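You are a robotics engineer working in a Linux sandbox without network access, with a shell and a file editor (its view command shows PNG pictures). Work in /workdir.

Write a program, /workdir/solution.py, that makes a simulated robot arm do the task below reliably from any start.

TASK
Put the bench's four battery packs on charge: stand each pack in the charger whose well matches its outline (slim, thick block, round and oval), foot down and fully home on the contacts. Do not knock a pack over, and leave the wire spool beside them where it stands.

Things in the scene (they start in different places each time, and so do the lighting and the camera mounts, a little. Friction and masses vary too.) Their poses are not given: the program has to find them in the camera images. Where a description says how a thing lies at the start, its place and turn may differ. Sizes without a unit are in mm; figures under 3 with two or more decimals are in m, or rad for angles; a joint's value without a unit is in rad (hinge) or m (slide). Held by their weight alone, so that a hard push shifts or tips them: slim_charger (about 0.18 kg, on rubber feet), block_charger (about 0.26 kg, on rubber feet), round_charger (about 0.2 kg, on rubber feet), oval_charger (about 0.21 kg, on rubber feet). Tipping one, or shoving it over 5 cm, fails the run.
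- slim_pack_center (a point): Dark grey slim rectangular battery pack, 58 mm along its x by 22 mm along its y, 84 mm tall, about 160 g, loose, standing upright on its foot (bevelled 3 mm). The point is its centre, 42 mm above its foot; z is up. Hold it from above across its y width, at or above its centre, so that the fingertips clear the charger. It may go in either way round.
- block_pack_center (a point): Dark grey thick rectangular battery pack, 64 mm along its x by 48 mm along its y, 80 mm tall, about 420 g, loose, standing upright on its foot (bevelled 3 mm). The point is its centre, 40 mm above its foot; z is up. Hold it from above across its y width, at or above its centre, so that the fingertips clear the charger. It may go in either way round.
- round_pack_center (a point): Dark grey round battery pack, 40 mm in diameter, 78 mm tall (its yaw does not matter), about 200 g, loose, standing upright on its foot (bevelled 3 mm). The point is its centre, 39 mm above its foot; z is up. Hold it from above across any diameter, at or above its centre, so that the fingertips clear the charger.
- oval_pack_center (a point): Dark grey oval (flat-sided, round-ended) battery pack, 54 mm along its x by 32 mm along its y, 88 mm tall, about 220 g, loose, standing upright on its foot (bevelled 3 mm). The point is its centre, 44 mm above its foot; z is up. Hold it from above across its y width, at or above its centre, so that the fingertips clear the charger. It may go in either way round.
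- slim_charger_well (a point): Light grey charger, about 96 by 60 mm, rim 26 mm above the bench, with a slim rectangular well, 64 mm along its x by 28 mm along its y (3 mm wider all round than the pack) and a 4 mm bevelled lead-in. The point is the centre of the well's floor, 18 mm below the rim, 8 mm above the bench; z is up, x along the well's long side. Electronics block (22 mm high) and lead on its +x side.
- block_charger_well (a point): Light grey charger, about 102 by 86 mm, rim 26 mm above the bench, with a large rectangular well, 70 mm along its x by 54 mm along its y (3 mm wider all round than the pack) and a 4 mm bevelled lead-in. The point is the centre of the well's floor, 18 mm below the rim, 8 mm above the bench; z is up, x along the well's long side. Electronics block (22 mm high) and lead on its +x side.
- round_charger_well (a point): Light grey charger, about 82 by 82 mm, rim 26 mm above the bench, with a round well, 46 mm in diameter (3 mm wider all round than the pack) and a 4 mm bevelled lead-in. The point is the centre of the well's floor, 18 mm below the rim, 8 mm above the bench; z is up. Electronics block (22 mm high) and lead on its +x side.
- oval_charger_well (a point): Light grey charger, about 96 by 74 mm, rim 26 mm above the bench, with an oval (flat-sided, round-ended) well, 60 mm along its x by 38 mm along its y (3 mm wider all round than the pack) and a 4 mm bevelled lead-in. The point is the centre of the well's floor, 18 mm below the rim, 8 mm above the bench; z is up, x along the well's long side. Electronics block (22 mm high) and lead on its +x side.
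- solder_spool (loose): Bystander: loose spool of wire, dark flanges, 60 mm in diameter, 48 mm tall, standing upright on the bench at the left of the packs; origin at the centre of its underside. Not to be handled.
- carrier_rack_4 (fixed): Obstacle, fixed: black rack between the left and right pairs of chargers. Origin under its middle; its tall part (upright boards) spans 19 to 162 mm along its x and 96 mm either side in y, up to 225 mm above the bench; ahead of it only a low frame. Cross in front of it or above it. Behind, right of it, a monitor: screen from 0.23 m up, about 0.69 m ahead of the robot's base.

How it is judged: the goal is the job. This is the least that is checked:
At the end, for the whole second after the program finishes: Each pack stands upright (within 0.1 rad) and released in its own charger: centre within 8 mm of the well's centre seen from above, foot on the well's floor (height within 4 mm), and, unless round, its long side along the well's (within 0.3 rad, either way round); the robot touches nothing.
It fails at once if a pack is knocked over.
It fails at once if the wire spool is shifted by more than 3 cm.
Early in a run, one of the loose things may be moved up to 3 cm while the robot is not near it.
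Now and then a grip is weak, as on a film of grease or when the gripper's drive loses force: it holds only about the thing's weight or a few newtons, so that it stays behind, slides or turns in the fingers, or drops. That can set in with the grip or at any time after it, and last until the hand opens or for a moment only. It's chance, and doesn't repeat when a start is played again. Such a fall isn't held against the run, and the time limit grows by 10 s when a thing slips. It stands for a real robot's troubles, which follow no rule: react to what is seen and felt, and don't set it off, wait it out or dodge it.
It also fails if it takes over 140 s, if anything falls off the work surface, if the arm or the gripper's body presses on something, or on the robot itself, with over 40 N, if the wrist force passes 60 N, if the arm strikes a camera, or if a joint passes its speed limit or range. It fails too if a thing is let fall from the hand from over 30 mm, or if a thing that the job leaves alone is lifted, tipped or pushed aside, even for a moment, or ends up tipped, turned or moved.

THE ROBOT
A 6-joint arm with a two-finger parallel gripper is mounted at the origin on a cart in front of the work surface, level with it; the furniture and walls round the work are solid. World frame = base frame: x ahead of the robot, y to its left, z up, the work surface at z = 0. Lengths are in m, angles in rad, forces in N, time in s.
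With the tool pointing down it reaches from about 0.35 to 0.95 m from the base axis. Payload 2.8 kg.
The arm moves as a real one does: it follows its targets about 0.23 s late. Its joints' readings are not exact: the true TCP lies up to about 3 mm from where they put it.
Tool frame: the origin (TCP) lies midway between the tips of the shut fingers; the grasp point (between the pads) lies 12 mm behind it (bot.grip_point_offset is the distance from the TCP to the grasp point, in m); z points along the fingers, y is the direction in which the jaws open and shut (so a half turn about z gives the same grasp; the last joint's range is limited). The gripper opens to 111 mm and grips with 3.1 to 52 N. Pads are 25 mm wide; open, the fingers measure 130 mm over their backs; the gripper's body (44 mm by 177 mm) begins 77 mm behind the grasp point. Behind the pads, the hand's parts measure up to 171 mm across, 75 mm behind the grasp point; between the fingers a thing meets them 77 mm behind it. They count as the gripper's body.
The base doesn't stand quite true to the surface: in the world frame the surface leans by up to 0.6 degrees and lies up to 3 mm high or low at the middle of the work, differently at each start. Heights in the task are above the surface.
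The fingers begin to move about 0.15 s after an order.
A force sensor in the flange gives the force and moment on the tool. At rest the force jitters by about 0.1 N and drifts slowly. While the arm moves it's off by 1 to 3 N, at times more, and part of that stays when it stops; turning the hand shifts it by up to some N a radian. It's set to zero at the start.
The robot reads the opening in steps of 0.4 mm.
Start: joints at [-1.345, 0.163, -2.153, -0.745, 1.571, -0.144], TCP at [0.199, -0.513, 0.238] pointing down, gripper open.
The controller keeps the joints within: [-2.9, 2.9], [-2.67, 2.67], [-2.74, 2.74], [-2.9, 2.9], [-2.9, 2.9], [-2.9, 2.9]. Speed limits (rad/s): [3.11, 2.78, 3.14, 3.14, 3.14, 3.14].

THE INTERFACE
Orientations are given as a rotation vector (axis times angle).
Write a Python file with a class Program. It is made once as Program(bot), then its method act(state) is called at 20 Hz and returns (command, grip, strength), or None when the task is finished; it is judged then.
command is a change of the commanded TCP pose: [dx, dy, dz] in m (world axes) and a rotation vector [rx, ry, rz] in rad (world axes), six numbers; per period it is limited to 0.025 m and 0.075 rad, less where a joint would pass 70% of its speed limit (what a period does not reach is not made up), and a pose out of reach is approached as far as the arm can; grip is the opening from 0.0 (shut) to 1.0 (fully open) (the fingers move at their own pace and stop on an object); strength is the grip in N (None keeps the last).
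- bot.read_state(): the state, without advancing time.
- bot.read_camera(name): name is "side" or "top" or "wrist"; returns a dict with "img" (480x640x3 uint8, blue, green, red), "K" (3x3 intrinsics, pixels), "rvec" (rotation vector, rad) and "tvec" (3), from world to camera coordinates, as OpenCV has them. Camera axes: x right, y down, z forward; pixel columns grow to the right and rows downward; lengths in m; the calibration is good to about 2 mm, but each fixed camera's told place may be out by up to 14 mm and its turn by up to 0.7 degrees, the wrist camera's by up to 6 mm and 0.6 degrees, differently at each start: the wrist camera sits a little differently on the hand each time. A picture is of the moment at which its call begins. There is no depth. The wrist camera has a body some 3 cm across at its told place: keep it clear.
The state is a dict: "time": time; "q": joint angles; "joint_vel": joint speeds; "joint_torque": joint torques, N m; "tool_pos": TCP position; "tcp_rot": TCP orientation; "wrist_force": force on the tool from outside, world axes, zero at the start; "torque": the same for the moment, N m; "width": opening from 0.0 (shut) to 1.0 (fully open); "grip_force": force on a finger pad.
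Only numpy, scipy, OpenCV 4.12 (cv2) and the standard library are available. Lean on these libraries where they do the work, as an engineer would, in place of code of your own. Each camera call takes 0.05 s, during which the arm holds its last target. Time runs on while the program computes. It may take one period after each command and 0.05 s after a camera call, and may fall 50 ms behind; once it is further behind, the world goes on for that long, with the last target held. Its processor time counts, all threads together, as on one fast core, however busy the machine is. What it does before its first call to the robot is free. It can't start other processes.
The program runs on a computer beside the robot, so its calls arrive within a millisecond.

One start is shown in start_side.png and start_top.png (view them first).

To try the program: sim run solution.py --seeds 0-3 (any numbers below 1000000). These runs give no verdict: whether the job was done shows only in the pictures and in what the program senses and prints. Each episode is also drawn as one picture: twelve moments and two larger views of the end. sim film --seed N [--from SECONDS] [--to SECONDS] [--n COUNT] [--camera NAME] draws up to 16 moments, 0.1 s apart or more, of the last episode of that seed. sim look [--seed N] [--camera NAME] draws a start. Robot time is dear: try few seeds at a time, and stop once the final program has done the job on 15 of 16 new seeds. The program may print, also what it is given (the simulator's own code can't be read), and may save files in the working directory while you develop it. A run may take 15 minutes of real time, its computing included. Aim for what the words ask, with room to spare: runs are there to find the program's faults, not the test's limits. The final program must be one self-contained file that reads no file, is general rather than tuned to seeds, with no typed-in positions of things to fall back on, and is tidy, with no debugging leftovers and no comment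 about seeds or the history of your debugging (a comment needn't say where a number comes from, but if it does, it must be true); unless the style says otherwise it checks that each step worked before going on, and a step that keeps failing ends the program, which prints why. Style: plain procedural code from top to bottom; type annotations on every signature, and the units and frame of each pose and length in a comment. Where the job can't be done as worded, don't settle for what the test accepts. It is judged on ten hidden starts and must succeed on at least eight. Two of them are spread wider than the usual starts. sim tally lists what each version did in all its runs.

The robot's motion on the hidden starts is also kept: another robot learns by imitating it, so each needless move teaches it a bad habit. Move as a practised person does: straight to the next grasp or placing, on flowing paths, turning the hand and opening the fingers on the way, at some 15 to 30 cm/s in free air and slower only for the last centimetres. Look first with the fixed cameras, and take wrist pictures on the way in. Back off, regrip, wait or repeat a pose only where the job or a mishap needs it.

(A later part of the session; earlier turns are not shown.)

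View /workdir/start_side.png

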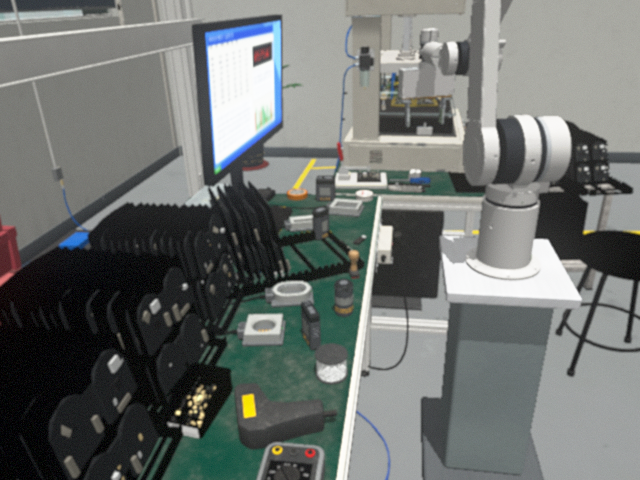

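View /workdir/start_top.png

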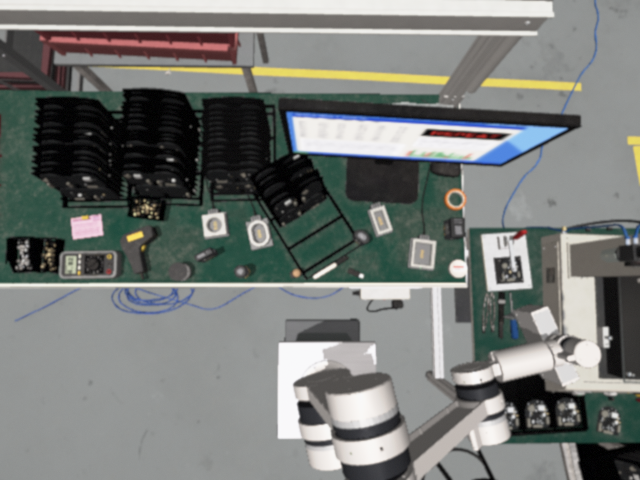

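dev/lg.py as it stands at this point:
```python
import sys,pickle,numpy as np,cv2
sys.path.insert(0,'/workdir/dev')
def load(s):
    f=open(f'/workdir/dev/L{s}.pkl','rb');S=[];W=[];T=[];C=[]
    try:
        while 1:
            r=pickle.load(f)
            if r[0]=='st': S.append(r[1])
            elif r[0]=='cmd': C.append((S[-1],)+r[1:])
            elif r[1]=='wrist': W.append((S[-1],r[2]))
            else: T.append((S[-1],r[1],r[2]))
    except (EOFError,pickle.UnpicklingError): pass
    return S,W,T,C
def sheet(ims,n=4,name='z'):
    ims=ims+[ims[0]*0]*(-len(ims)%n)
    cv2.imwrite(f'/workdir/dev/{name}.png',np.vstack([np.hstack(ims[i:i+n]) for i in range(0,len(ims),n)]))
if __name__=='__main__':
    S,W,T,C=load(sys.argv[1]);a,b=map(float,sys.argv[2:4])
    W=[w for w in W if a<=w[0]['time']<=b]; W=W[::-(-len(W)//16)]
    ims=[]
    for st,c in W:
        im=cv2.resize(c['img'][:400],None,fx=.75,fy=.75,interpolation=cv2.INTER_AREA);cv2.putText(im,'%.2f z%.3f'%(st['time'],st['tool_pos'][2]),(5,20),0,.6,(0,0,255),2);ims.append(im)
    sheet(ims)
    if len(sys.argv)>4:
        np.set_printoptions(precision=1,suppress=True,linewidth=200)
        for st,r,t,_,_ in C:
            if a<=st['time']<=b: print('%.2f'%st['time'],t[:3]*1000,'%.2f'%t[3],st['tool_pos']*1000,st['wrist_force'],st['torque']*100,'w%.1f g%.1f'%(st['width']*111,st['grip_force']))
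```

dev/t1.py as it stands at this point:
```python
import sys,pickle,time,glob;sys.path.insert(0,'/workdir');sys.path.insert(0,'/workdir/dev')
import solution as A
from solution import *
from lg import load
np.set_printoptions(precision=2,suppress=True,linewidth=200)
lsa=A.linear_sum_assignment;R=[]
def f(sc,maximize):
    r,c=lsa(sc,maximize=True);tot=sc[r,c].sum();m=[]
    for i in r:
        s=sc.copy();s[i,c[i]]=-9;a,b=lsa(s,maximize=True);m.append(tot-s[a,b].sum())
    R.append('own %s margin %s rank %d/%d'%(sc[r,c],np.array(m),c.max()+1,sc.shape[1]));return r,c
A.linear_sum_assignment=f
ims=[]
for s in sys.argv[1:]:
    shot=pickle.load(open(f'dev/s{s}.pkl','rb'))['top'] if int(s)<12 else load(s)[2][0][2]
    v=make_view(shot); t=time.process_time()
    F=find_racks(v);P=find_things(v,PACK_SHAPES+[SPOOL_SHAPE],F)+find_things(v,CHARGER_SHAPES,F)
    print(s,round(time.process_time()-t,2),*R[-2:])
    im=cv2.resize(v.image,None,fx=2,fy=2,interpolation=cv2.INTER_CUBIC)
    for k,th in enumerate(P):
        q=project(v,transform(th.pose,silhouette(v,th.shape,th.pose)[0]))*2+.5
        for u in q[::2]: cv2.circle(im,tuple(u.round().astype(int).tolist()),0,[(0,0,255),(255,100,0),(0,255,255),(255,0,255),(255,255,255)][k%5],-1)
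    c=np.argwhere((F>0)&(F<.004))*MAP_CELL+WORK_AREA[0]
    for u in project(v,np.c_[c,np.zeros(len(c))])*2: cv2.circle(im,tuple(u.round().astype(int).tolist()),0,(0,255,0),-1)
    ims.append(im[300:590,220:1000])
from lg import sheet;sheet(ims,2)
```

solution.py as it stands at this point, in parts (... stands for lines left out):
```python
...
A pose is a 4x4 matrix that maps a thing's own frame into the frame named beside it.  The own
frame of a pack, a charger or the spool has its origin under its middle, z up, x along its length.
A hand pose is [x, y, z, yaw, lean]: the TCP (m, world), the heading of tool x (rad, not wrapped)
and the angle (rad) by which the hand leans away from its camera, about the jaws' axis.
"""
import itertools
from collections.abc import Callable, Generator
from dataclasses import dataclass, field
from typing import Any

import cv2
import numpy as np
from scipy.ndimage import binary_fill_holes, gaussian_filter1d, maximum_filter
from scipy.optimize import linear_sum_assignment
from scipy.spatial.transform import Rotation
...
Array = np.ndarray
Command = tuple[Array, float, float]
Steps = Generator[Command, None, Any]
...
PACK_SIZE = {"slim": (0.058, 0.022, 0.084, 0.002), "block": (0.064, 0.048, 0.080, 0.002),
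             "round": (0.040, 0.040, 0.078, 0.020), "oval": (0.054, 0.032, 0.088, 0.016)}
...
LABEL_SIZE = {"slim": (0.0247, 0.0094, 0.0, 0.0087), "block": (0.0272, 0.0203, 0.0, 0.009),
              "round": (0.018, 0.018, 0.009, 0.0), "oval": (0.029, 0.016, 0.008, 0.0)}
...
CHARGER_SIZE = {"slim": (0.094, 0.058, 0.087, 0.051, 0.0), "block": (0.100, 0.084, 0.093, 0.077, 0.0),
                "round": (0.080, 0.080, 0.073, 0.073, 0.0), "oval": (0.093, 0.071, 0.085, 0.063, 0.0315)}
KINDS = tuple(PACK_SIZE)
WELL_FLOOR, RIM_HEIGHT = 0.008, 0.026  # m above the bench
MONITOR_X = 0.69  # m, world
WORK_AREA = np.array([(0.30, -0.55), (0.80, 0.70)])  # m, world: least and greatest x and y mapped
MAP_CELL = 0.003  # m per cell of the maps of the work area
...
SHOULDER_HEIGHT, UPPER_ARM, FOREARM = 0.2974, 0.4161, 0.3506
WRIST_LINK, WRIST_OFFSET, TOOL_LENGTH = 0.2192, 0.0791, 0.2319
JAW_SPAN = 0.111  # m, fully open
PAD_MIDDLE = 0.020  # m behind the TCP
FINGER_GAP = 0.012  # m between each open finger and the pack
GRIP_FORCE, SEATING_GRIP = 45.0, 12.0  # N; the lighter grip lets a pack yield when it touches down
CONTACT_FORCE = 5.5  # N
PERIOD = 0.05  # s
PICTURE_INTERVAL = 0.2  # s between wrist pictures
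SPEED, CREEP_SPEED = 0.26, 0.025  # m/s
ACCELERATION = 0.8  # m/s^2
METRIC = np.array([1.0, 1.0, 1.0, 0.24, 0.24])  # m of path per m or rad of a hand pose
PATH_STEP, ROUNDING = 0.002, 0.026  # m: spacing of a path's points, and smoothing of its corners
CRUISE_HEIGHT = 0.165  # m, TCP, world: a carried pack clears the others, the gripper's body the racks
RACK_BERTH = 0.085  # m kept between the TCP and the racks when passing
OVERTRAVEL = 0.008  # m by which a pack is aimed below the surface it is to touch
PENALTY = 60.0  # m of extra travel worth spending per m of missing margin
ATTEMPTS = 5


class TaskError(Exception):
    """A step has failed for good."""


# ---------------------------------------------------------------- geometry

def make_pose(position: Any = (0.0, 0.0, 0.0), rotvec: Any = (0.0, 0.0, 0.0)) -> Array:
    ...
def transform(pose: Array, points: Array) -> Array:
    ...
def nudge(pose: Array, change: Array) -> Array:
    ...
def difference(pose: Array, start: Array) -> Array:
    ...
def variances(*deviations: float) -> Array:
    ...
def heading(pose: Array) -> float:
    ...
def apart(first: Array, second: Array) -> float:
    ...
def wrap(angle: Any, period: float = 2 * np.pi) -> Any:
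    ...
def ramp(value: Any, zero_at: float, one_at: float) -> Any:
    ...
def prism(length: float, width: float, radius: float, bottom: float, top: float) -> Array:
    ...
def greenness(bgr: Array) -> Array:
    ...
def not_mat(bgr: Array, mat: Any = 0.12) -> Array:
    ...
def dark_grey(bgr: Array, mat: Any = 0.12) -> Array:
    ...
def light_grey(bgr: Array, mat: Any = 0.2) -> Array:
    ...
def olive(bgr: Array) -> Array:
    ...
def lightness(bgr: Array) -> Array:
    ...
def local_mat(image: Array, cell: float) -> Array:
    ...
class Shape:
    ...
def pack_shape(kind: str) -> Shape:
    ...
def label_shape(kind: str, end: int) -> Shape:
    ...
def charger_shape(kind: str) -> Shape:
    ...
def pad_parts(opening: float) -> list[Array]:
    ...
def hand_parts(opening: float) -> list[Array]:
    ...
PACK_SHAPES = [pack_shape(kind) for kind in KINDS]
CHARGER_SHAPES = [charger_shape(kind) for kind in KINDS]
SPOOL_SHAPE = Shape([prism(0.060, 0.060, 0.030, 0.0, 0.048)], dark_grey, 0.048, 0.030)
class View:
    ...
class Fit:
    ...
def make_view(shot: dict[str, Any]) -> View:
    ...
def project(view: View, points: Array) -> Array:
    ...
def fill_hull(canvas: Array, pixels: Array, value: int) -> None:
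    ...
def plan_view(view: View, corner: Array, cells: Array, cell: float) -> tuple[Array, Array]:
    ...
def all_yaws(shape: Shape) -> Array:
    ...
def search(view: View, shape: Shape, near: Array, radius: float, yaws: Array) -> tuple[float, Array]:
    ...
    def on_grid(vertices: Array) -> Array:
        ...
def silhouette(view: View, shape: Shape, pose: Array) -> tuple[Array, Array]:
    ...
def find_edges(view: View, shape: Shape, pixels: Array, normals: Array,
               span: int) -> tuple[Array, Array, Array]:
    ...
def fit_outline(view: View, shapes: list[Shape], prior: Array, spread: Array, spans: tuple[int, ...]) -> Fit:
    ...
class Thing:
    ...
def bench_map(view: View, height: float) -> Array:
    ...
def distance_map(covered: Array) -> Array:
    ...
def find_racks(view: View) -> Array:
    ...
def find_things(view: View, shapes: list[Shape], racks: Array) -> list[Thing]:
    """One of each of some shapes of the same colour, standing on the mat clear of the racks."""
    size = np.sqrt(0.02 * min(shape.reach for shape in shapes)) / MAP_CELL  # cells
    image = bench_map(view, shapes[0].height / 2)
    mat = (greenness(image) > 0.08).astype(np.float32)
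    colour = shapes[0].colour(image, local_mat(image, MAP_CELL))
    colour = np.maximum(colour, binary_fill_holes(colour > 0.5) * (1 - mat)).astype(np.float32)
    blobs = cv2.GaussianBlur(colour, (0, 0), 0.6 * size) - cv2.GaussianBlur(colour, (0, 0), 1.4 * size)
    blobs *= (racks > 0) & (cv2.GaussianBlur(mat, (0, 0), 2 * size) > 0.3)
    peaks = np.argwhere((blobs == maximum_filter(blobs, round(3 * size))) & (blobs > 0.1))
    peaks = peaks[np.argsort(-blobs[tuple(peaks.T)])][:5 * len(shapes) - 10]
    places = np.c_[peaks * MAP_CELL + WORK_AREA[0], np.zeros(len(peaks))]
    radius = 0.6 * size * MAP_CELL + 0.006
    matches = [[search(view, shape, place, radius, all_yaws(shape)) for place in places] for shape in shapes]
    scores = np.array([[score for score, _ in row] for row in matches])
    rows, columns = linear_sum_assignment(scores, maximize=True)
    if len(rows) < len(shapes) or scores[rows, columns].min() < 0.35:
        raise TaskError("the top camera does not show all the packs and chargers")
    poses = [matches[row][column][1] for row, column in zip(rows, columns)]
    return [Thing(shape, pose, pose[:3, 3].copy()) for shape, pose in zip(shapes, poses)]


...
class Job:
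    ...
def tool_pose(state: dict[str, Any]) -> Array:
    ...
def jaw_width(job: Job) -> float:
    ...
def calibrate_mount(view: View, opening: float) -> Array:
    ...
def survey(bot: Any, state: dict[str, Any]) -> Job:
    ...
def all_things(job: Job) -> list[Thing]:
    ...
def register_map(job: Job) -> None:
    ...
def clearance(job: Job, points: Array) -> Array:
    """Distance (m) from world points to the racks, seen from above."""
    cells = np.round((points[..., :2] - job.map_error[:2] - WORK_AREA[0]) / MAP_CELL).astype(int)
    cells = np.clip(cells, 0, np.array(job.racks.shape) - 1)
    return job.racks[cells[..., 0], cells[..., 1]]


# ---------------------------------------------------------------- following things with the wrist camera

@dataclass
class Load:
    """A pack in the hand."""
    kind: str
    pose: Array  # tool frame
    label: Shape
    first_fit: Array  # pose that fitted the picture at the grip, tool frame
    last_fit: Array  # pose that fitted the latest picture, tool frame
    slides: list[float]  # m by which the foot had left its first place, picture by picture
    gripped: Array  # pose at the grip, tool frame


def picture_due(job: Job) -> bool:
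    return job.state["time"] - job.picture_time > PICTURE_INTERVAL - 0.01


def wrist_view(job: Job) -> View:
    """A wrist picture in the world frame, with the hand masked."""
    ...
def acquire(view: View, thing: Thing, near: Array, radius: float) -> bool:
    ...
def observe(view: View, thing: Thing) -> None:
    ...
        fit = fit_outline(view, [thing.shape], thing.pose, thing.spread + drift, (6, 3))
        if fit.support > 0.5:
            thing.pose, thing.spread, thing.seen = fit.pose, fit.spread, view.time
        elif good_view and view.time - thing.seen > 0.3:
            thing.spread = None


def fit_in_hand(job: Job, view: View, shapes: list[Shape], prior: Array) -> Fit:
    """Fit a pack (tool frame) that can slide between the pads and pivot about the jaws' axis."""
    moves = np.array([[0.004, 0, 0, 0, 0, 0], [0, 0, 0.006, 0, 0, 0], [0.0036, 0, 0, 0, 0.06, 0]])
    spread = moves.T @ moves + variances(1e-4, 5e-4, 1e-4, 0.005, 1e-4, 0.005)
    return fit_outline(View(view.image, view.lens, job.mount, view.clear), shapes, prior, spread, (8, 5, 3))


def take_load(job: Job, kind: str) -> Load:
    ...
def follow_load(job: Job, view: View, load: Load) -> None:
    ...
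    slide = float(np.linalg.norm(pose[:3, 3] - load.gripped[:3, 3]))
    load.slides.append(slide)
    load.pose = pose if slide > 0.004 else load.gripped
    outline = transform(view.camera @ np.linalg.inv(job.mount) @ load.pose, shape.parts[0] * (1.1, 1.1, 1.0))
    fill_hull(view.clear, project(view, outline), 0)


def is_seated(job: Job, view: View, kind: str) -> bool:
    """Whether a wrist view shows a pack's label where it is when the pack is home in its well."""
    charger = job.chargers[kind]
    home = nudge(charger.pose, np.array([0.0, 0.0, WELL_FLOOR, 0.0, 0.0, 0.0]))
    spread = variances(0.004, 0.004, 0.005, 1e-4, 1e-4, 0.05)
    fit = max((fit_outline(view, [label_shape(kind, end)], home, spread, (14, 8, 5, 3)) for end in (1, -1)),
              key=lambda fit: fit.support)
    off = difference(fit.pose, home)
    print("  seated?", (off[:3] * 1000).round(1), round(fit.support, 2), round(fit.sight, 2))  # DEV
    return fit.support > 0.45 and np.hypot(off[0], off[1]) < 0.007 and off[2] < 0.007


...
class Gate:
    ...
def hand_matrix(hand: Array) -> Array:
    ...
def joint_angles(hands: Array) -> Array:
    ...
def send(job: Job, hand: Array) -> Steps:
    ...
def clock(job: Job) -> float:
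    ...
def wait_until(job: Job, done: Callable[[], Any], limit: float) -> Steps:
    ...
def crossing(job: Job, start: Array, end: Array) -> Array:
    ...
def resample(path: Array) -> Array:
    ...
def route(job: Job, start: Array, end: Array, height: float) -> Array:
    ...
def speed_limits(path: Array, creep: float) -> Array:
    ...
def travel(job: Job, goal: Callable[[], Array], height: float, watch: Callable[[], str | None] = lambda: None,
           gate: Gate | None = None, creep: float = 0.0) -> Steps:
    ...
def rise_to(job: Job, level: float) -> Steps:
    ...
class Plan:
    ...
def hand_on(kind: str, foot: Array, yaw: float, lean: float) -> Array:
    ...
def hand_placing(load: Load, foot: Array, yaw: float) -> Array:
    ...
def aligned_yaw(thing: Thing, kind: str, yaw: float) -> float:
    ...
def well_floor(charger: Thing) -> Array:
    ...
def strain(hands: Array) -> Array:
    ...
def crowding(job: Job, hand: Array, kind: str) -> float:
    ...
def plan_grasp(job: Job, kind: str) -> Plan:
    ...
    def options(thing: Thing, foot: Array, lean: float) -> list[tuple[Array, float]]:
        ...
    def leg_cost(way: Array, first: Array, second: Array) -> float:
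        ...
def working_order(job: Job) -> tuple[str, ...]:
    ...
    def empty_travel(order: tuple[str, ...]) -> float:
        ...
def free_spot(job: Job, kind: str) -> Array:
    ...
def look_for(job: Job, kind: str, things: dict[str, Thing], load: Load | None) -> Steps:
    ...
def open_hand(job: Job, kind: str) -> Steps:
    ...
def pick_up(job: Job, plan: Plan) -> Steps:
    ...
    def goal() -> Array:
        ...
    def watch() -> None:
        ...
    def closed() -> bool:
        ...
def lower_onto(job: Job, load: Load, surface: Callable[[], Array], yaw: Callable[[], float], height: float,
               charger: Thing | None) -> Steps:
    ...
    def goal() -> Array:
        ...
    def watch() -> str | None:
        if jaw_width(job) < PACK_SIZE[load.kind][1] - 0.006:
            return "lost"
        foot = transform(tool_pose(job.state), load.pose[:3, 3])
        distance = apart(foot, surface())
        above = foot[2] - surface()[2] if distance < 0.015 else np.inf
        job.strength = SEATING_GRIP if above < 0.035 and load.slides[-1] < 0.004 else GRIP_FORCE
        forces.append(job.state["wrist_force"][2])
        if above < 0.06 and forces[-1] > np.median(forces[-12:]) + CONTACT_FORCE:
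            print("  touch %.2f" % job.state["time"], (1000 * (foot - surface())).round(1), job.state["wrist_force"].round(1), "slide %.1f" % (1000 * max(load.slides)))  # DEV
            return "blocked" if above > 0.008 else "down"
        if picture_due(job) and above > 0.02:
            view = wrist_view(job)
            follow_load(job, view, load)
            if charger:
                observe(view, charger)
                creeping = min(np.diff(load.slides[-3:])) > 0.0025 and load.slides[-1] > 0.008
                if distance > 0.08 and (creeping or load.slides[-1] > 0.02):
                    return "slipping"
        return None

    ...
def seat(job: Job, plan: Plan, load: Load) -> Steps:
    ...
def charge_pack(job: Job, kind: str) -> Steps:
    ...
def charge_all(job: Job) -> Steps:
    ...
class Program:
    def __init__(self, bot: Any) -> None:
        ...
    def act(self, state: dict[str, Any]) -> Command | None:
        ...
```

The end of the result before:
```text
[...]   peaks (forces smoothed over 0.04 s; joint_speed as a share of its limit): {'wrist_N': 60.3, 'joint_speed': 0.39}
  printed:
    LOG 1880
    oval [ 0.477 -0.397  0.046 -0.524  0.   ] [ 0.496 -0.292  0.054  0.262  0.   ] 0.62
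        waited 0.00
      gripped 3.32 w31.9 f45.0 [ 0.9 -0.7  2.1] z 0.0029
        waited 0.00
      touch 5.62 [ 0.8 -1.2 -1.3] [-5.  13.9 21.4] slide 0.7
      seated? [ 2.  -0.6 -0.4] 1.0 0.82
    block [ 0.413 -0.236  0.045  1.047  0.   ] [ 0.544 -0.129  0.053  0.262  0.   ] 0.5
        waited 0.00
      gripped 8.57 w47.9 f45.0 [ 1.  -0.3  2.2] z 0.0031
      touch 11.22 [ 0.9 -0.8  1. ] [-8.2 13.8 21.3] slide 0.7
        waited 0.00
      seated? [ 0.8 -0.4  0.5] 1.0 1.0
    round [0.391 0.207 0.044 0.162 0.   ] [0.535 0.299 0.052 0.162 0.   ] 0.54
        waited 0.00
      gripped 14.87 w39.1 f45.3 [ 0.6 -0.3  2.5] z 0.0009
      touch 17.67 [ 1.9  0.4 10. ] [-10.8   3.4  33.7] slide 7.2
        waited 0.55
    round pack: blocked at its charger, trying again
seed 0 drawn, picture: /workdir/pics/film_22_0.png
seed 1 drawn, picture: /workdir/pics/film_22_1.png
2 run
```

```bash
cd /workdir; python3 dev/lg.py 1 15 18 p | tail -42; cp dev/z.png dev/z2.png; python3 dev/lg.py 0 21.2 24 p
```

View /workdir/dev/z.png

View /workdir/dev/z2.png

```text
15.07 [389.  207.4  73.2] 0.16 [389.9 207.2  44.4] [-1.   7.3 13.1] [-21.4  56.9  15.3] w39.1 g45.0
15.17 [389.  207.4  85.9] 0.16 [388.8 206.8  44.6] [ 1.4  7.8 -3.2] [ 3.8  3.  13.4] w39.1 g45.0
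15.22 [389.  207.4  98.1] 0.16 [388.  206.6  46.3] [ 1.7  8.2 -4.5] [ 4.5 -2.5 14.6] w39.1 g45.0
15.27 [389.3 207.6 115.8] 0.16 [387.2 206.3  50. ] [ 1.5  9.7 -4.2] [ 4.7 -0.3 14.9] w39.1 g45.0
15.37 [390.3 208.3 133.2] 0.16 [387.1 206.3  66.7] [ 2.9  6.7 -2.9] [ 3.6  0.5 14.7] w39.1 g45.0
15.42 [392.4 209.7 144.2] 0.16 [388.  206.6  77.7] [ 4.   7.3 -0. ] [  7.5 -12.3  14. ] w39.1 g45.0
15.47 [401.3 215.4 158. ] 0.16 [386.8 206.2  87.3] [ 0.9  7.2 -3.3] [ 4.   2.3 13.4] w39.1 g45.0
15.57 [406.9 219.1 161.2] 0.16 [386.4 206.2 108.7] [ 1.   8.5 -3.7] [ 3.9  3.3 14.9] w39.1 g45.0
15.62 [414.2 223.9 163.2] 0.16 [388.8 207.4 121. ] [ 0.5  7.5 -2.1] [ 1.4  2.2 13.7] w39.1 g45.0
15.67 [433.5 236.5 164.9] 0.16 [391.8 209.1 131.9] [ 0.6  8.5 -2.7] [ 0.4  3.1 15.3] w39.1 g45.0
15.77 [444.4 243.6 165.1] 0.16 [400.4 214.5 149. ] [ 2.2  9.5 -4. ] [ 5.7 -1.3 14.7] w39.1 g45.0
15.82 [455.2 250.7 165.2] 0.16 [405.  217.5 154.4] [ 0.4  7.8 -3.5] [-0.9 10.5 14.5] w39.1 g45.0
15.87 [475.7 264.1 165.2] 0.16 [411.3 221.7 158.2] [-0.   5.9 -2.8] [-5.6 13.  13.4] w39.1 g45.0
15.97 [487.6 271.9 165.1] 0.16 [429.4 233.2 165.2] [2.1 7.1 0. ] [ 7.3 -7.5 12.3] w39.1 g45.0
16.02 [498.5 279.  164.7] 0.16 [437.9 238.8 166.3] [ 1.   7.5 -1.6] [ 0.4  3.4 14.1] w39.1 g45.0
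16.07 [518.6 292.1 159.8] 0.16 [447.1 244.9 166.8] [ 0.1  6.7 -4.3] [-0.2  7.7 14.2] w39.1 g45.0
16.17 [523.9 295.5 155.3] 0.16 [468.7 258.9 167.3] [ 1.9 10.9 -0.8] [ 10.9 -11.3  14.3] w39.1 g45.0
16.22 [527.5 297.8 149.6] 0.16 [478.3 265.3 166.6] [-0.1  7.7 -2.9] [ 2.8  2.2 14.5] w39.1 g45.0
16.27 [531.1 300.2 135.1] 0.16 [488.3 271.9 165.8] [ 2.1 10.4 -2.8] [ 5.   2.4 14.6] w39.1 g45.0
16.37 [531.9 300.7 125.5] 0.16 [507.  284.  161.6] [ 2.5  8.5 -1.7] [ 11.3 -12.1  12.6] w39.1 g45.0
16.42 [532.3 301.  113.8] 0.16 [513.  288.2 157.3] [ 2.6  8.6 -0.9] [ 10.5 -14.7  13.3] w39.1 g45.0
16.47 [532.7 301.1  89.6] 0.16 [516.7 291.  151.2] [ 1.7  8.3 -3.7] [ 7.1 -2.7 12.9] w39.1 g45.0
16.57 [532.8 301.1  82.5] 0.16 [522.8 295.3 136.8] [ 1.5  8.2 -2.7] [ 8.2 -6.9 12.5] w39.1 g45.0
16.62 [532.8 301.2  77.8] 0.16 [524.7 296.6 128.6] [ 3.   8.3 -1.9] [ 5.8 -1.  15.4] w39.1 g45.0
16.67 [532.9 301.1  77.1] 0.16 [526.6 297.7 119.8] [ 1.8  7.  -1. ] [ 5.9 -5.5 12.9] w39.1 g45.0
16.77 [533.  301.1  77.1] 0.16 [528.  298.6  99.5] [ 2.5  7.9 -2.7] [ 5.2 -3.7 13.5] w39.1 g45.0
16.82 [533.  301.1  77.1] 0.16 [527.7 298.5  90.6] [ 2.   9.4 -4.5] [ 5.4 -2.7 14.3] w39.1 g45.0
16.87 [535.1 301.3  78.7] 0.16 [527.6 298.5  84.3] [ 2.7  8.5 -4.5] [ 4.4 -0.2 15.4] w39.1 g45.0
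16.97 [535.9 301.6  79. ] 0.16 [528.7 298.9  79.2] [ 1.4  7.2 -1.8] [ 2.6  0.6 13.5] w39.5 g12.0
17.02 [536.7 301.8  79.2] 0.16 [530.3 299.6  79.5] [ 1.9  7.6 -2.6] [ 4.2  2.3 11.5] w39.1 g45.0
17.07 [537.9 302.   80. ] 0.16 [533.5 300.5  81.6] [ 1.1  8.2 -2.9] [ 1.8 -1.  13.6] w39.1 g45.0
17.17 [538.  302.   78.1] 0.16 [538.9 302.6  84.9] [ 2.7  9.2 -1.2] [ 6.7 -4.7 15.6] w39.1 g45.0
17.22 [537.8 301.8  78.2] 0.16 [539.3 302.8  84.6] [ 1.8  8.7 -2.3] [ 3.6  1.7 14.2] w39.1 g45.0
17.27 [538.  301.8  70.7] 0.16 [539.1 302.6  83.7] [ 1.5  7.5 -2.2] [ 1.5  4.4 13.4] w39.1 g45.0
17.37 [538.  301.8  66.7] 0.16 [538.7 302.1  81.6] [ 2.4  7.6 -3.1] [ 3.2  5.9 14.7] w39.1 g45.0
17.42 [538.1 301.8  63.8] 0.16 [538.6 302.   80.5] [ 1.6  7.9 -2.2] [ 1.3  7.7 14.2] w39.1 g45.0
17.47 [538.2 301.8  60.1] 0.16 [538.9 302.   79.3] [ 2.5  8.2 -1. ] [ 3.2  3.3 14.6] w39.1 g45.0
17.57 [538.2 301.8  58.9] 0.16 [539.  301.9  73.7] [ 1.6  8.6 -1.7] [ 4.1  3.7 14. ] w39.1 g45.0
17.62 [538.3 301.8  57.7] 0.16 [538.5 301.7  69.9] [ 1.1  8.7 -2.5] [ 3.1  5.6 14.5] w39.1 g45.0
17.67 [538.3 301.8  67.3] 0.16 [538.7 301.7  67.3] [-10.8   3.4  33.7] [-101.1  208.4    5.6] w39.1 g45.0
17.72 [538.2 301.8  69.3] 0.16 [540.1 302.1  67. ] [-20.6   0.1  54.9] [-198.2  403.6   -0.1] w39.1 g45.1
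17.77 [538.2 301.8  73.3] 0.16 [540.9 302.3  66.7] [-22.3  -0.8  61.5] [-202.9  407.4    0.5] w39.1 g45.1
21.25 [ 432.4 -196.1  161.4] -0.06 [ 423.3 -117.4  165.4] [-7.6 -4.9 -3. ] [-26.3  29.1   8.5] w47.9 g45.0
21.30 [ 433.2 -207.5  159.3] -0.07 [ 425.  -129.   164.5] [-11.3  -1.6  -5.1] [-6.7 37.7  9. ] w47.9 g45.0
21.35 [ 434.2 -223.9  148.9] -0.07 [ 426.6 -141.2  163.9] [-10.   -3.7  -3.2] [-6.8 34.9  8.5] w47.9 g45.0
21.45 [ 434.3 -227.4  142.4] -0.08 [ 430.3 -167.8  163. ] [-10.4  -5.2  -3.7] [-25.3  31.1   7.8] w47.9 g45.0
21.50 [ 434.5 -229.8  134.2] -0.08 [ 431.2 -179.3  161.6] [-9.1 -3.9 -4.1] [-17.6  25.1   7.4] w47.9 g45.0
21.55 [ 434.4 -232.1  112.3] -0.08 [ 431.2 -189.4  158.5] [-11.8  -2.5  -3.7] [-14.2  36.9   7.6] w47.9 g45.0
21.65 [ 434.4 -232.3  100.9] -0.08 [ 432.1 -206.6  149.5] [-9.9 -2.9 -3. ] [-25.8  28.2   9.2] w47.9 g45.0
21.70 [ 434.4 -232.4   91.8] -0.08 [ 432.2 -212.4  143.6] [-10.8  -4.6  -3.5] [-17.7  37.    7.3] w47.9 g45.0
21.75 [ 434.1 -232.7   80.1] -0.08 [ 433.1 -217.1  137.1] [-10.   -1.2  -3.3] [-9.4 38.3  8. ] w47.9 g45.0
21.85 [ 434.1 -232.8   80.1] -0.08 [ 435.4 -224.   119.6] [-7.1 -4.5 -1.6] [-20.8  26.3   7.7] w47.9 g45.0
21.90 [ 434.  -232.8   80.1] -0.08 [ 435.6 -225.7  109.9] [-10.3  -3.3  -3.8] [-10.9  34.9   9.2] w47.9 g45.0
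21.95 [ 433.9 -233.1   80. ] -0.08 [ 436.1 -227.   101.4] [-9.  -3.2 -4.4] [-19.5  26.3   8.6] w47.9 g45.0
22.05 [ 433.9 -233.1   80. ] -0.08 [ 435.1 -227.5   88.1] [-10.3  -3.5  -4.4] [-11.2  34.2   7.7] w47.9 g45.0
22.10 [ 433.7 -233.7   80. ] -0.08 [ 434.8 -227.6   84.5] [-9.9 -3.9 -4.2] [-10.   35.1   8. ] w47.9 g12.0
22.15 [ 430.8 -234.5   79.6] -0.08 [ 434.8 -228.4   83. ] [-9.7 -3.1 -5.2] [-9.7 30.8  7.6] w47.9 g12.0
22.25 [ 429.1 -234.9   79.5] -0.08 [ 435.3 -230.9   83. ] [-10.6  -3.5  -4. ] [-12.3  33.8   7.4] w47.9 g12.0
22.30 [ 428.3 -235.1   79.4] -0.08 [ 435.  -231.6   82.9] [-10.5  -2.5  -4.9] [-7.4 44.6  7.5] w47.9 g45.0
22.35 [ 426.5 -235.6   79.1] -0.08 [ 433.3 -231.3   81.3] [-9.4 -1.5 -3.2] [-3.1 17.5  7.3] w47.9 g45.0
22.45 [ 426.5 -235.8   79.1] -0.08 [ 427.5 -231.4   76.2] [-9.9 -2.7 -4.3] [-8.7 30.7  7.6] w47.9 g45.0
22.50 [ 426.7 -235.9   79.1] -0.08 [ 426.6 -232.5   76.4] [-9.6 -3.4 -3.4] [-13.6  21.3   7.9] w47.9 g45.0
22.55 [ 427.4 -235.9   79.1] -0.08 [ 425.7 -233.6   76.7] [-9.7 -3.9 -4.5] [-16.6  21.9   8.4] w47.9 g45.0
22.65 [ 427.9 -235.7   79. ] -0.08 [ 424.2 -235.4   77.3] [-10.2  -3.6  -3.5] [-14.4  20.4   8.5] w47.9 g45.0
22.70 [ 428.4 -235.5   79. ] -0.08 [ 423.9 -236.1   77.5] [-9.7 -3.3 -3.8] [-15.5  21.8   7.9] w47.9 g45.0
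22.75 [ 429.5 -234.9   79. ] -0.07 [ 424.3 -236.5   77.8] [-9.5 -3.1 -3.7] [-13.9  18.6   9.8] w47.9 g45.0
22.85 [ 429.8 -234.6   79. ] -0.07 [ 425.9 -236.4   78.5] [-9.4 -2.7 -3.5] [-11.9  16.6   9.3] w47.9 g45.0
22.90 [ 430.1 -234.3   79. ] -0.07 [ 426.6 -236.2   78.7] [-9.8 -2.6 -3.1] [-10.2  16.9   9.4] w47.9 g45.0
22.95 [ 430.6 -233.8   79. ] -0.07 [ 427.3 -235.9   78.9] [-10.2  -3.1  -3.2] [-12.9  17.    9.9] w47.9 g45.0
23.05 [ 430.6 -233.8   77. ] -0.07 [ 428.6 -235.2   79.1] [-10.6  -4.4  -2.5] [-14.5  16.5   9.5] w47.9 g45.0
23.10 [ 430.6 -233.8   72.9] -0.07 [ 429.1 -235.    79.2] [-10.1  -3.9  -3.1] [-14.7  16.4   9.2] w47.9 g45.0
23.15 [ 430.7 -233.9   62.9] -0.07 [ 429.6 -234.7   79.3] [-9.7 -3.7 -3.6] [-14.1  16.9   9.3] w47.9 g45.0
23.25 [ 430.8 -233.9   60.4] -0.07 [ 429.9 -234.3   79.2] [-10.4  -3.5  -3.2] [-11.3  21.6   9.5] w47.9 g45.0
23.30 [ 430.8 -233.9   58.4] -0.07 [ 430.6 -234.7   79.1] [-10.3  -2.9  -2.4] [-5.2 23.   9.2] w47.9 g45.0
23.35 [ 430.9 -233.9   55.5] -0.07 [ 432.2 -235.8   78. ] [-9.4 -3.1 -2.2] [-13.1  16.3   8.9] w47.9 g45.0
23.45 [ 430.9 -233.9   54.3] -0.07 [ 432.8 -236.2   69.9] [-10.6  -3.3  -2.9] [-12.9  17.1   9.5] w47.9 g45.0
23.50 [ 430.9 -233.9   65.6] -0.07 [ 432.7 -236.    65.6] [-5.5  1.3 20.3] [ 98.8  33.8 -13.5] w47.9 g45.0
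23.55 [ 430.9 -233.9   67.6] -0.07 [ 434.7 -236.3   63.8] [ 0.2  3.3 25. ] [160.6 -45.5 -29.4] w47.9 g45.0
23.60 [ 430.9 -233.9   71.7] -0.07 [ 435.8 -236.4   62.5] [ 6.8  1.4 30.7] [ 134.7 -169.8  -26.8] w47.9 g45.0
23.65 [ 430.9 -233.9   77.8] -0.07 [ 435.9 -236.4   62.3] [ 4.6  0.5 28.2] [ 120.5 -160.5  -23.2] w47.9 g45.0
23.70 [ 430.8 -233.8   85.8] -0.07 [ 435.5 -236.4   62.8] [-4.6 -3.9  7.5] [ -2.  -73.8   8.5] w47.9 g45.0
23.75 [ 430.7 -233.6   93.6] -0.07 [ 433.9 -235.6   63. ] [-9.9 -3.5 -4.8] [-21.2  -0.8   9.8] w47.9 g45.0
23.80 [ 430.6 -233.4   98.8] -0.07 [ 432.5 -234.5   64.6] [-8.3 -3.1 -5.7] [-17.4  -3.6   8.4] w47.9 g45.0
23.85 [ 430.2 -232.8   98.7] -0.07 [ 431.7 -234.    68.5] [-8.9 -2.7 -4. ] [-9.5 18.8  8.7] w47.9 g45.0
23.90 [ 430.1 -232.6   94.7] -0.07 [ 431.3 -233.7   74.2] [-9.3 -3.  -4.6] [-12.7  18.7   9. ] w47.9 g45.0
23.95 [ 429.4 -232.4   85.3] -0.07 [ 431.2 -233.6   80.6] [-8.6 -4.  -4.3] [-11.4  21.7   9.7] w47.9 g45.0
```

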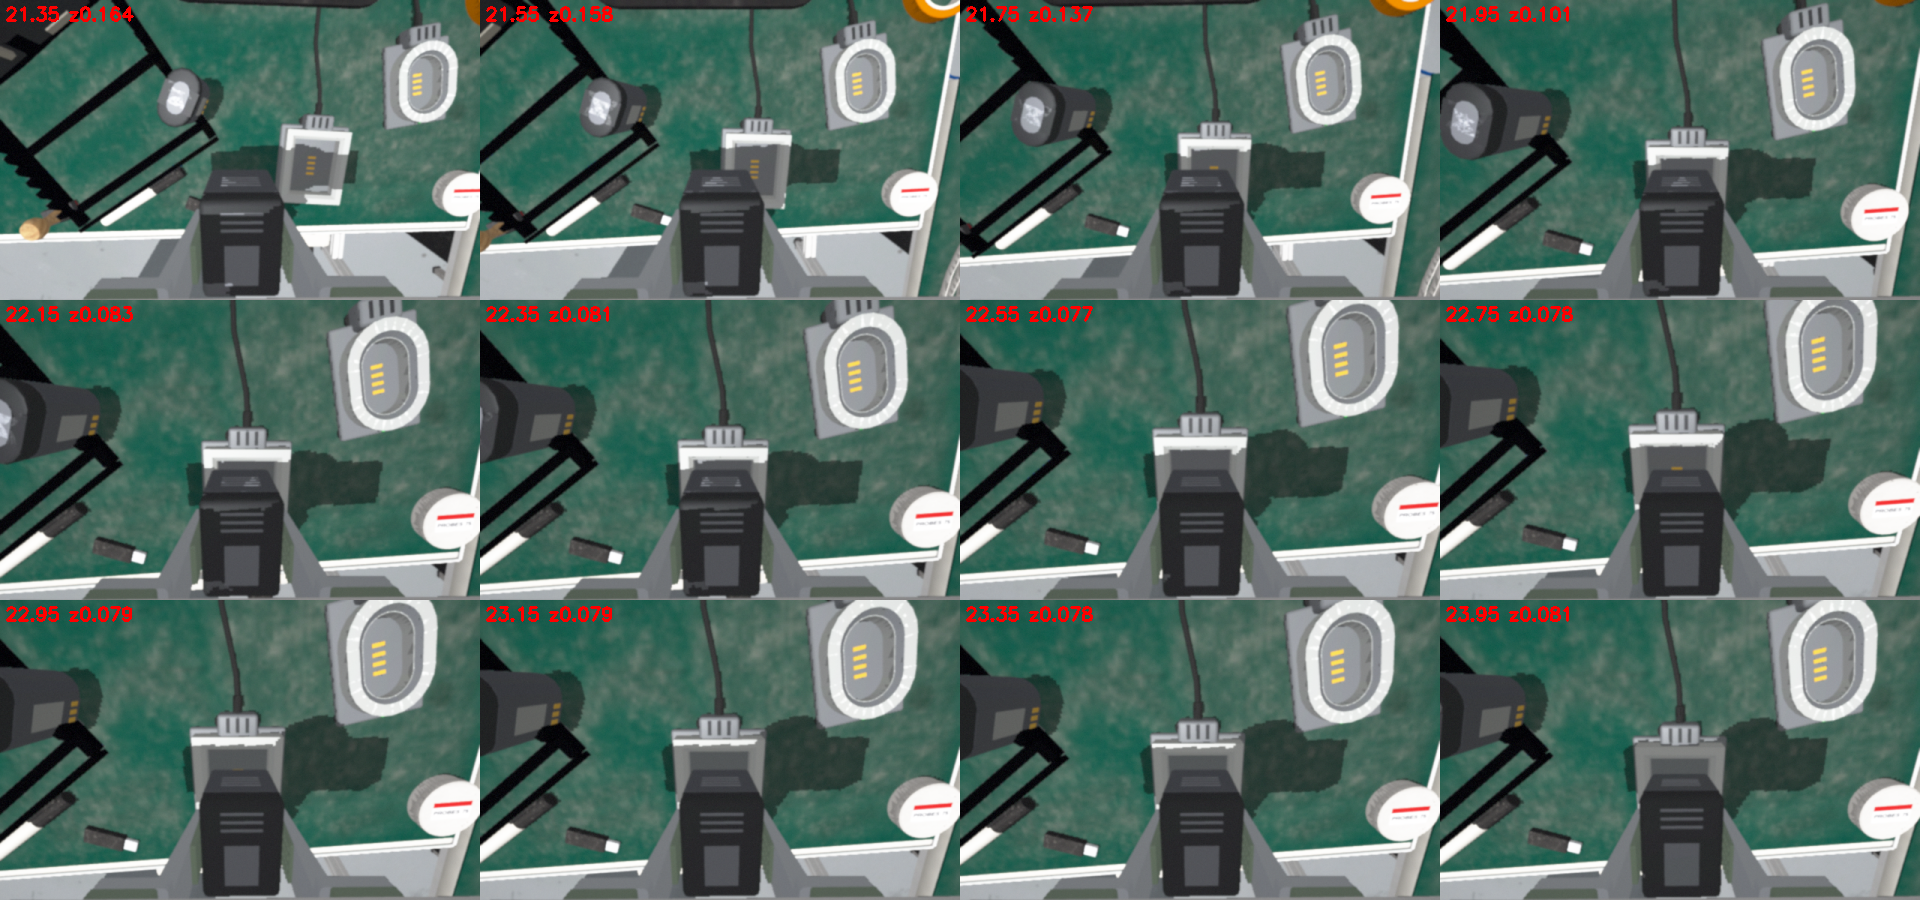

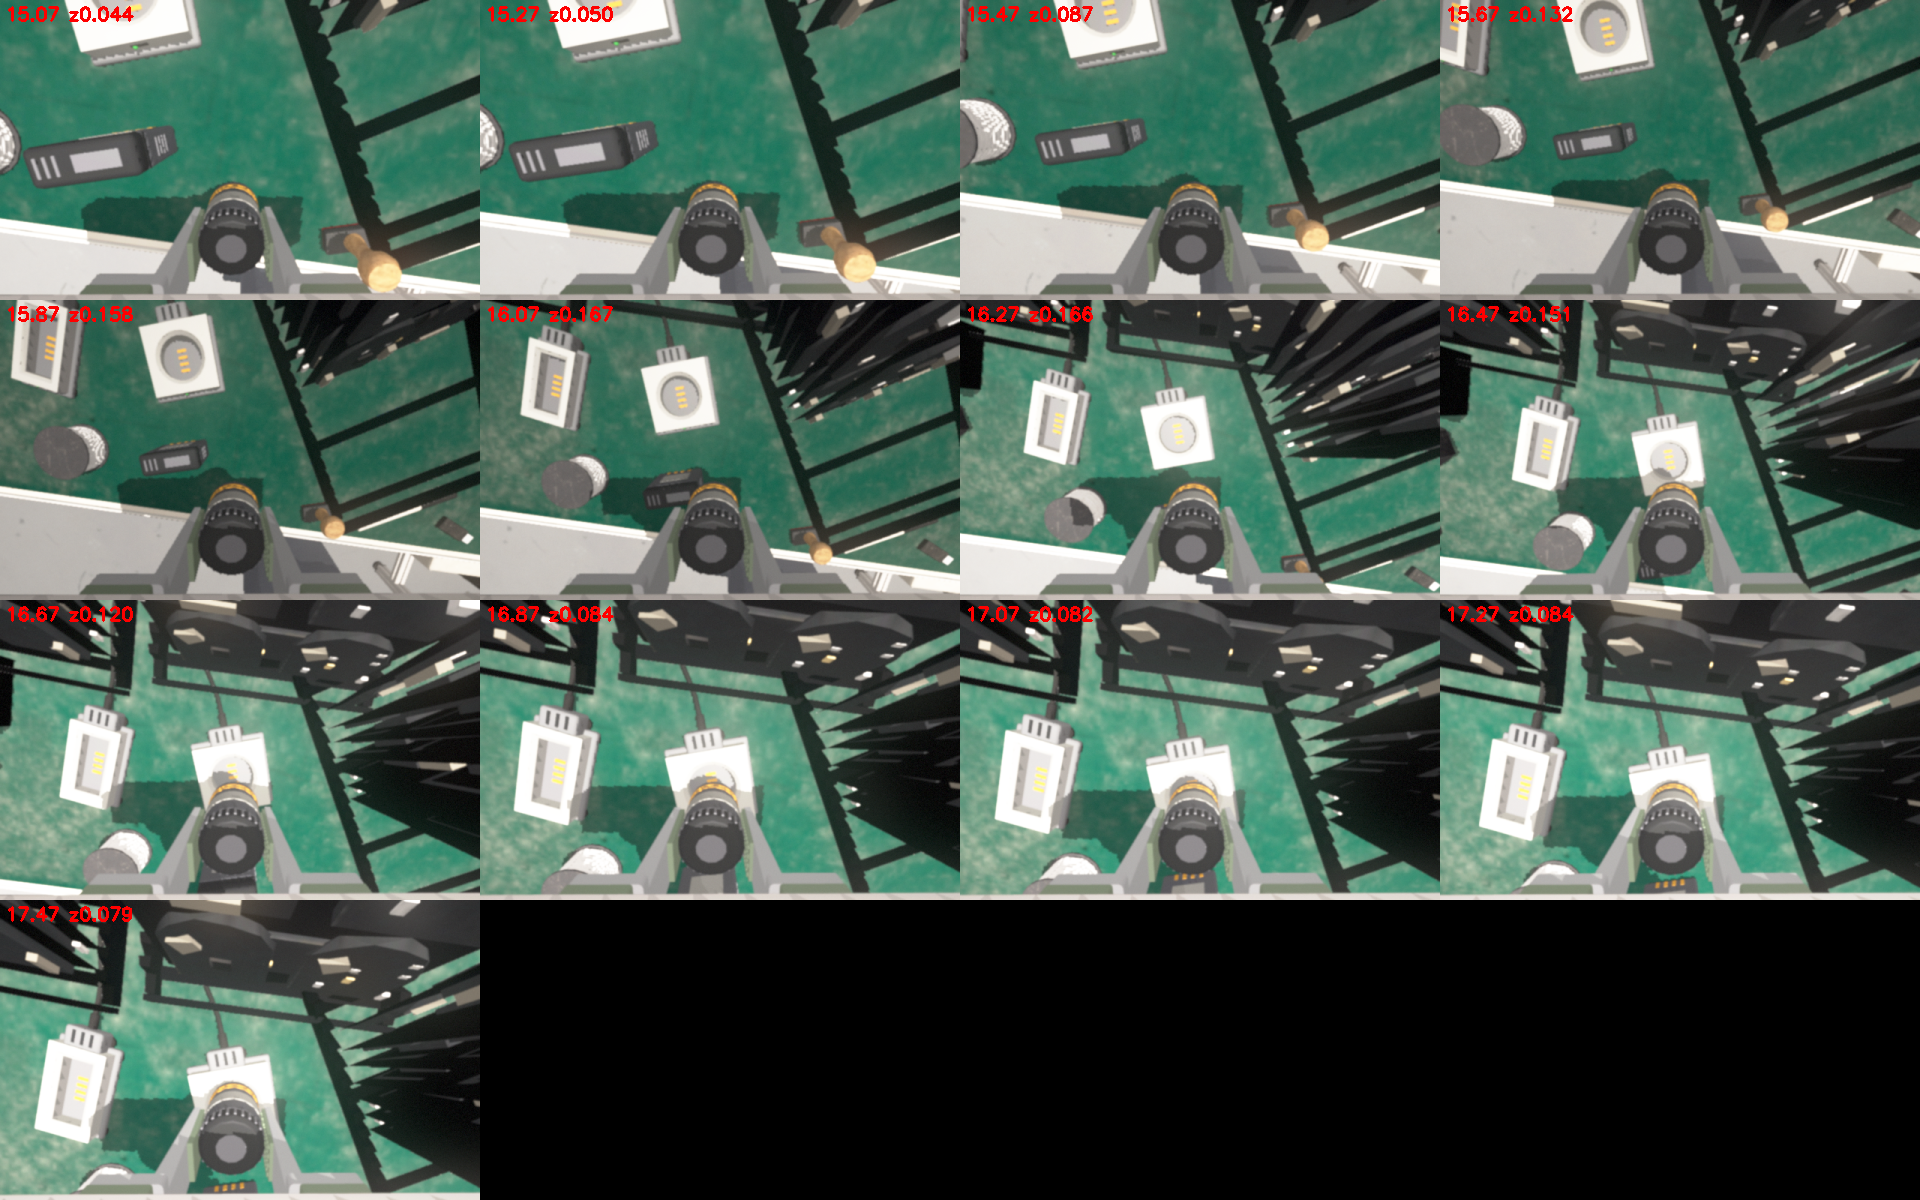

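```bash
cd /workdir; python3 - <<'E'
s=open('solution.py').read()
a=s.index('    first_fit: Array');b=s.index('def picture_due')
s=s[:a]+'''    label_fit: Array  # pose that fitted the label alone when the pack last moved, tool frame
    gripped_at: Array  # m, tool frame: the foot at the grip
    slides: list[float]  # m by which the foot had left that place, picture by picture


'''+s[b:]
a=s.index('def fit_in_hand');b=s.index('def is_seated')
s=s[:a]+'''def fit_in_hand(view: View, shapes: list[Shape], prior: Array) -> Fit:
    """Fit, in a tool-frame view, a pack that can slide between the pads and pivot about their middle."""
    moves = np.array([[0.002, 0, 0, 0, 0, 0], [0, 0, 0.008, 0, 0, 0], [0.0036, 0, 0, 0, 0.06, 0]])
    spread = moves.T @ moves + variances(1e-4, 5e-4, 1e-4, 0.005, 1e-4, 0.005)
    return fit_outline(view, shapes, prior, spread, (8, 5, 3))


def take_load(job: Job, kind: str) -> Load:
    """Note how a pack that has just been gripped sits in the hand, and how its label looks there."""
    pack, view = job.packs[kind], replace(wrist_view(job), camera=job.mount)
    pose = np.linalg.inv(tool_pose(job.state)) @ make_pose(pack.pose[:3, 3], (0.0, 0.0, job.target[3]))
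    pose[1, 3] = 0.0
    labels = [label_shape(kind, end) for end in (1, -1)]
    label = max(labels, key=lambda shape: fit_in_hand(view, [shape], pose).support)
    fit = fit_in_hand(view, [label], fit_in_hand(view, [label], pose).pose)
    return Load(kind, pose, label, fit.pose, pose[:3, 3], [0.0, 0.0])


def follow_load(job: Job, view: View, load: Load) -> None:
    """Update where the pack sits in the hand from a wrist view, then mask it in that view.

    The label, which looks the same against any background, tells whether the pack has moved.  The
    outline helps to tell how, except over the charger.
    """
    shape, close_up = job.packs[load.kind].shape, replace(view, camera=job.mount)
    tool = view.camera @ np.linalg.inv(job.mount)
    fit = fit_in_hand(close_up, [load.label], load.label_fit)
    if fit.support < 0.7:
        for slide, pivot in ((0.010, 0.0), (0.020, 0.0), (0.030, 0.0), (0.0, -0.25)):
            guess = nudge(load.label_fit, np.array([0.06 * pivot, 0.0, slide, 0.0, pivot, 0.0]))
            other = fit_in_hand(close_up, [load.label], guess)
            fit = other if other.support > fit.support + 0.15 else fit
    before, now = (project(close_up, transform(pose, load.label.parts[0])) for pose in (load.label_fit, fit.pose))
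    DEBUG.append((np.linalg.norm(now - before, axis=1).mean(), fit.support))  # DEV
    if fit.support > 0.6 and np.linalg.norm(now - before, axis=1).mean() > 1.5:
        load.pose = fit.pose @ np.linalg.inv(load.label_fit) @ load.pose
        load.label_fit = fit.pose
        if apart(tool[:3, 3], job.chargers[load.kind].pose[:3, 3]) > 0.1:
            whole = fit_in_hand(close_up, [shape, load.label], load.pose)
            whole = fit_in_hand(close_up, [shape, load.label], whole.pose)
            load.pose = whole.pose if whole.support > 0.7 else load.pose
    load.slides.append(float(np.linalg.norm(load.pose[:3, 3] - load.gripped_at)))
    fill_hull(view.clear, project(view, transform(tool @ load.pose, shape.parts[0] * (1.1, 1.1, 1.0))), 0)


'''+s[b:]
s=s.replace("import dataclass, field","import dataclass, field, replace").replace("ATTEMPTS = 5\n","ATTEMPTS = 5\nDEBUG = []  # DEV\n")
s=s.replace("above < 0.035 and load.slides[-1] < 0.004 else","above < 0.028 else")
s=s.replace('''    rows, columns = linear_sum_assignment''','''    centres = [matches[row][column][1][:3, 3] for column, row in enumerate(scores.argmax(axis=0))]
    for better, worse in itertools.combinations(np.argsort(-scores.max(axis=0)), 2):
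        if apart(centres[better], centres[worse]) < 0.04:
            scores[:, worse] = 0.0
    rows, columns = linear_sum_assignment''')
open('solution.py','w').write(s)
E
cat > dev/t7.py <<'E'
from lg import *
sys.path.insert(0,'/workdir')
from solution import *
import types
np.set_printoptions(precision=1,suppress=True,linewidth=250)
def mkjob(S,W,T):
    it=iter([T[0][2],W[0][1]]);return survey(types.SimpleNamespace(read_camera=lambda n:next(it)),S[0])
if __name__=='__main__':
 for s in sys.argv[1:]:
  S,W,T,C=load(s);job=mkjob(S,W,T);prev=0;L=None
  for st,c in W[1:]+[(S[0],W[0][1])]:
    job.state=st;job.bot.read_camera=lambda n:c;w=jaw_width(job);g=st['grip_force']>5
    cm=[x for x in C if x[0]['time']>=st['time']][0]
    for k in KINDS: job.packs[k].pose=cm[3][k];job.chargers[k].pose=cm[4][k]
    if g and not prev:
        kind=min(KINDS,key=lambda k:abs(PACK_SIZE[k][1]-w));job.target=cm[2];L=take_load(job,kind);DEBUG.clear();t0=st['time']
    elif g: follow_load(job,wrist_view(job),L)
    elif prev and DEBUG:
        d=np.array(DEBUG);print(s,kind,'%.1f'%t0,'px',d[:,0],'minsup %.2f'%d[:,1].min(),'slide',np.unique(np.round(np.array(L.slides)*1000,1)))
    prev=g
E
python3 dev/t7.py 0 1 2 3 11;  OMP_NUM_THREADS=1 python3 dev/t1.py 11
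```

```text
0 round 3.1 px [0.1 0.1 0.  0.  0.  0.1 0.  0.  0.1 0.  0.  0.  0.  0.  0.  0.1 0.1 0.1 0.1 0.1 0.1 0.1 0.1 0.1 0.1] minsup 1.00 slide [0.]
0 slim 12.4 px [0.1 0.  0.  0.  0.1 0.  0.  0.1 0.1 0.1 0.1 0.1 0.1] minsup 0.99 slide [0.]
0 block 18.6 px [0.1 0.1 0.1 0.1 0.1 0.1 0.1 0.1 0.1 0.1 0.1 0.1 0.1 0.1 0.1 0.1 0.1 0.1 0.  0.1 0.1 0.  0.  0.1 3.1 0.4 0.3 0.4 0.4 0.4 5.  0.9 0.9 0.8 0.8 0.8 0.8 4.5 1.2 1.2 1.1 1.2 1.1 1.1 1.2 1.1] minsup 1.00 slide [0.  0.6 1.4 1.9]
0 block 31.4 px [ 0.1  0.   0.   0.1  0.   0.   0.   0.   0.   0.   0.1  0.   0.   0.   0.   0.   5.   0.6  0.6  0.7  7.3  2.   0.2  0.2  0.2  1.3  1.4  6.7  0.7  0.7  0.7  0.7  0.7  0.7  0.7  0.7  0.7  0.7  0.7  0.6  0.7  0.7  0.7  0.7  0.7  0.7  0.6  0.6  0.6
  0.5  0.6  0.6  8.1  8.1  8.1  8.1  8.1  8.1  8.1  8.2 10.2  0.5  0.5  0.5  0.5  0.5  0.5  2.4  0.5  0.5  0.5  0.4  0.4  0.3  0.4  0.4  0.4] minsup 0.56 slide [0.  0.9 1.9 4.2 7.1 8.5 9.3]
0 block 52.5 px [0.1 0.  0.  0.  0.  0.1 0.  0.1 0.1 0.1 0.  0.1 0.  0.1 0.1 0.1 0.1 0.  0.1 0.1 0.  0.1 0.2 0.1 0.2 0.2 0.3 0.2 0.3 0.2 0.2 0.2 0.2 0.3 0.3 0.3 0.3 0.2 0.3 0.3 0.3 0.2] minsup 1.00 slide [0.]
1 oval 3.3 px [0.1 0.  0.  0.  0.1 0.1 0.1 0.2 0.1] minsup 0.99 slide [0.]
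1 block 8.6 px [0.1 0.  0.  0.  0.  0.  0.1 0.1 0.  0.  0. ] minsup 1.00 slide [0.]
1 round 14.9 px [0.1 0.  0.  0.  0.1 0.1 0.1 0.1 0.1 0.1 0.1 0.1 0.1] minsup 1.00 slide [0.]
2 round 3.2 px [0.  0.1 0.  0.  0.1 0.1 0.1 0.1 0.1 0.1] minsup 1.00 slide [0.]
2 block 8.2 px [0.  0.  0.  0.  0.  0.  0.  0.  0.  0.  0.  0.  0.  0.  0.  0.  0.  0.1 0.1 0.1 0.1 0.1 7.9] minsup 0.36 slide [0.]
2 slim 15.9 px [ 0.4 21.4] minsup 1.00 slide [ 0.  14.9]
3 block 3.9 px [0.1 0.  0.  0.1 0.  0.1 0.1 0.2 0.2 0.2] minsup 1.00 slide [0.]
3 round 8.7 px [0.1 0.  0.1 0.1 0.  0.1 0.  0.  0.  0.  0.  0.  0.  0.1 0.1 0.  0.  0.1 0.1 0.1 0.1] minsup 1.00 slide [0.]
3 oval 16.4 px [0.1 0.  0.  0.1 0.  0.  0.1 0.1 0.1 0.1] minsup 1.00 slide [0.]
3 slim 21.8 px [0.3 2.9 0.1 0.1 0.2 0.1 0.2 0.2 0.2 0.2 0.2 0.2 0.3 0.2] minsup 1.00 slide [0. 4.]
11 block 3.3 px [0.  0.  0.  0.  0.  0.  0.1 0.1 0.1 0.2 0.1 0.1] minsup 0.99 slide [0.]
11 oval 8.9 px [0.  0.1 0.  0.1 0.1 0.1 0.1 0.1 0.1 0.1 0.1 0.1 0.1 0.1 0.1 0.1 0.1 0.1 0.1] minsup 0.99 slide [0.]
11 1.28 own [0.9  0.76 0.9  0.97 0.77] margin [0.35 0.31 0.14 0.29 0.47] rank 8/15 own [0.96 0.8  1.1  1.03] margin [0.55 0.4  0.73 0.63] rank 4/10
```

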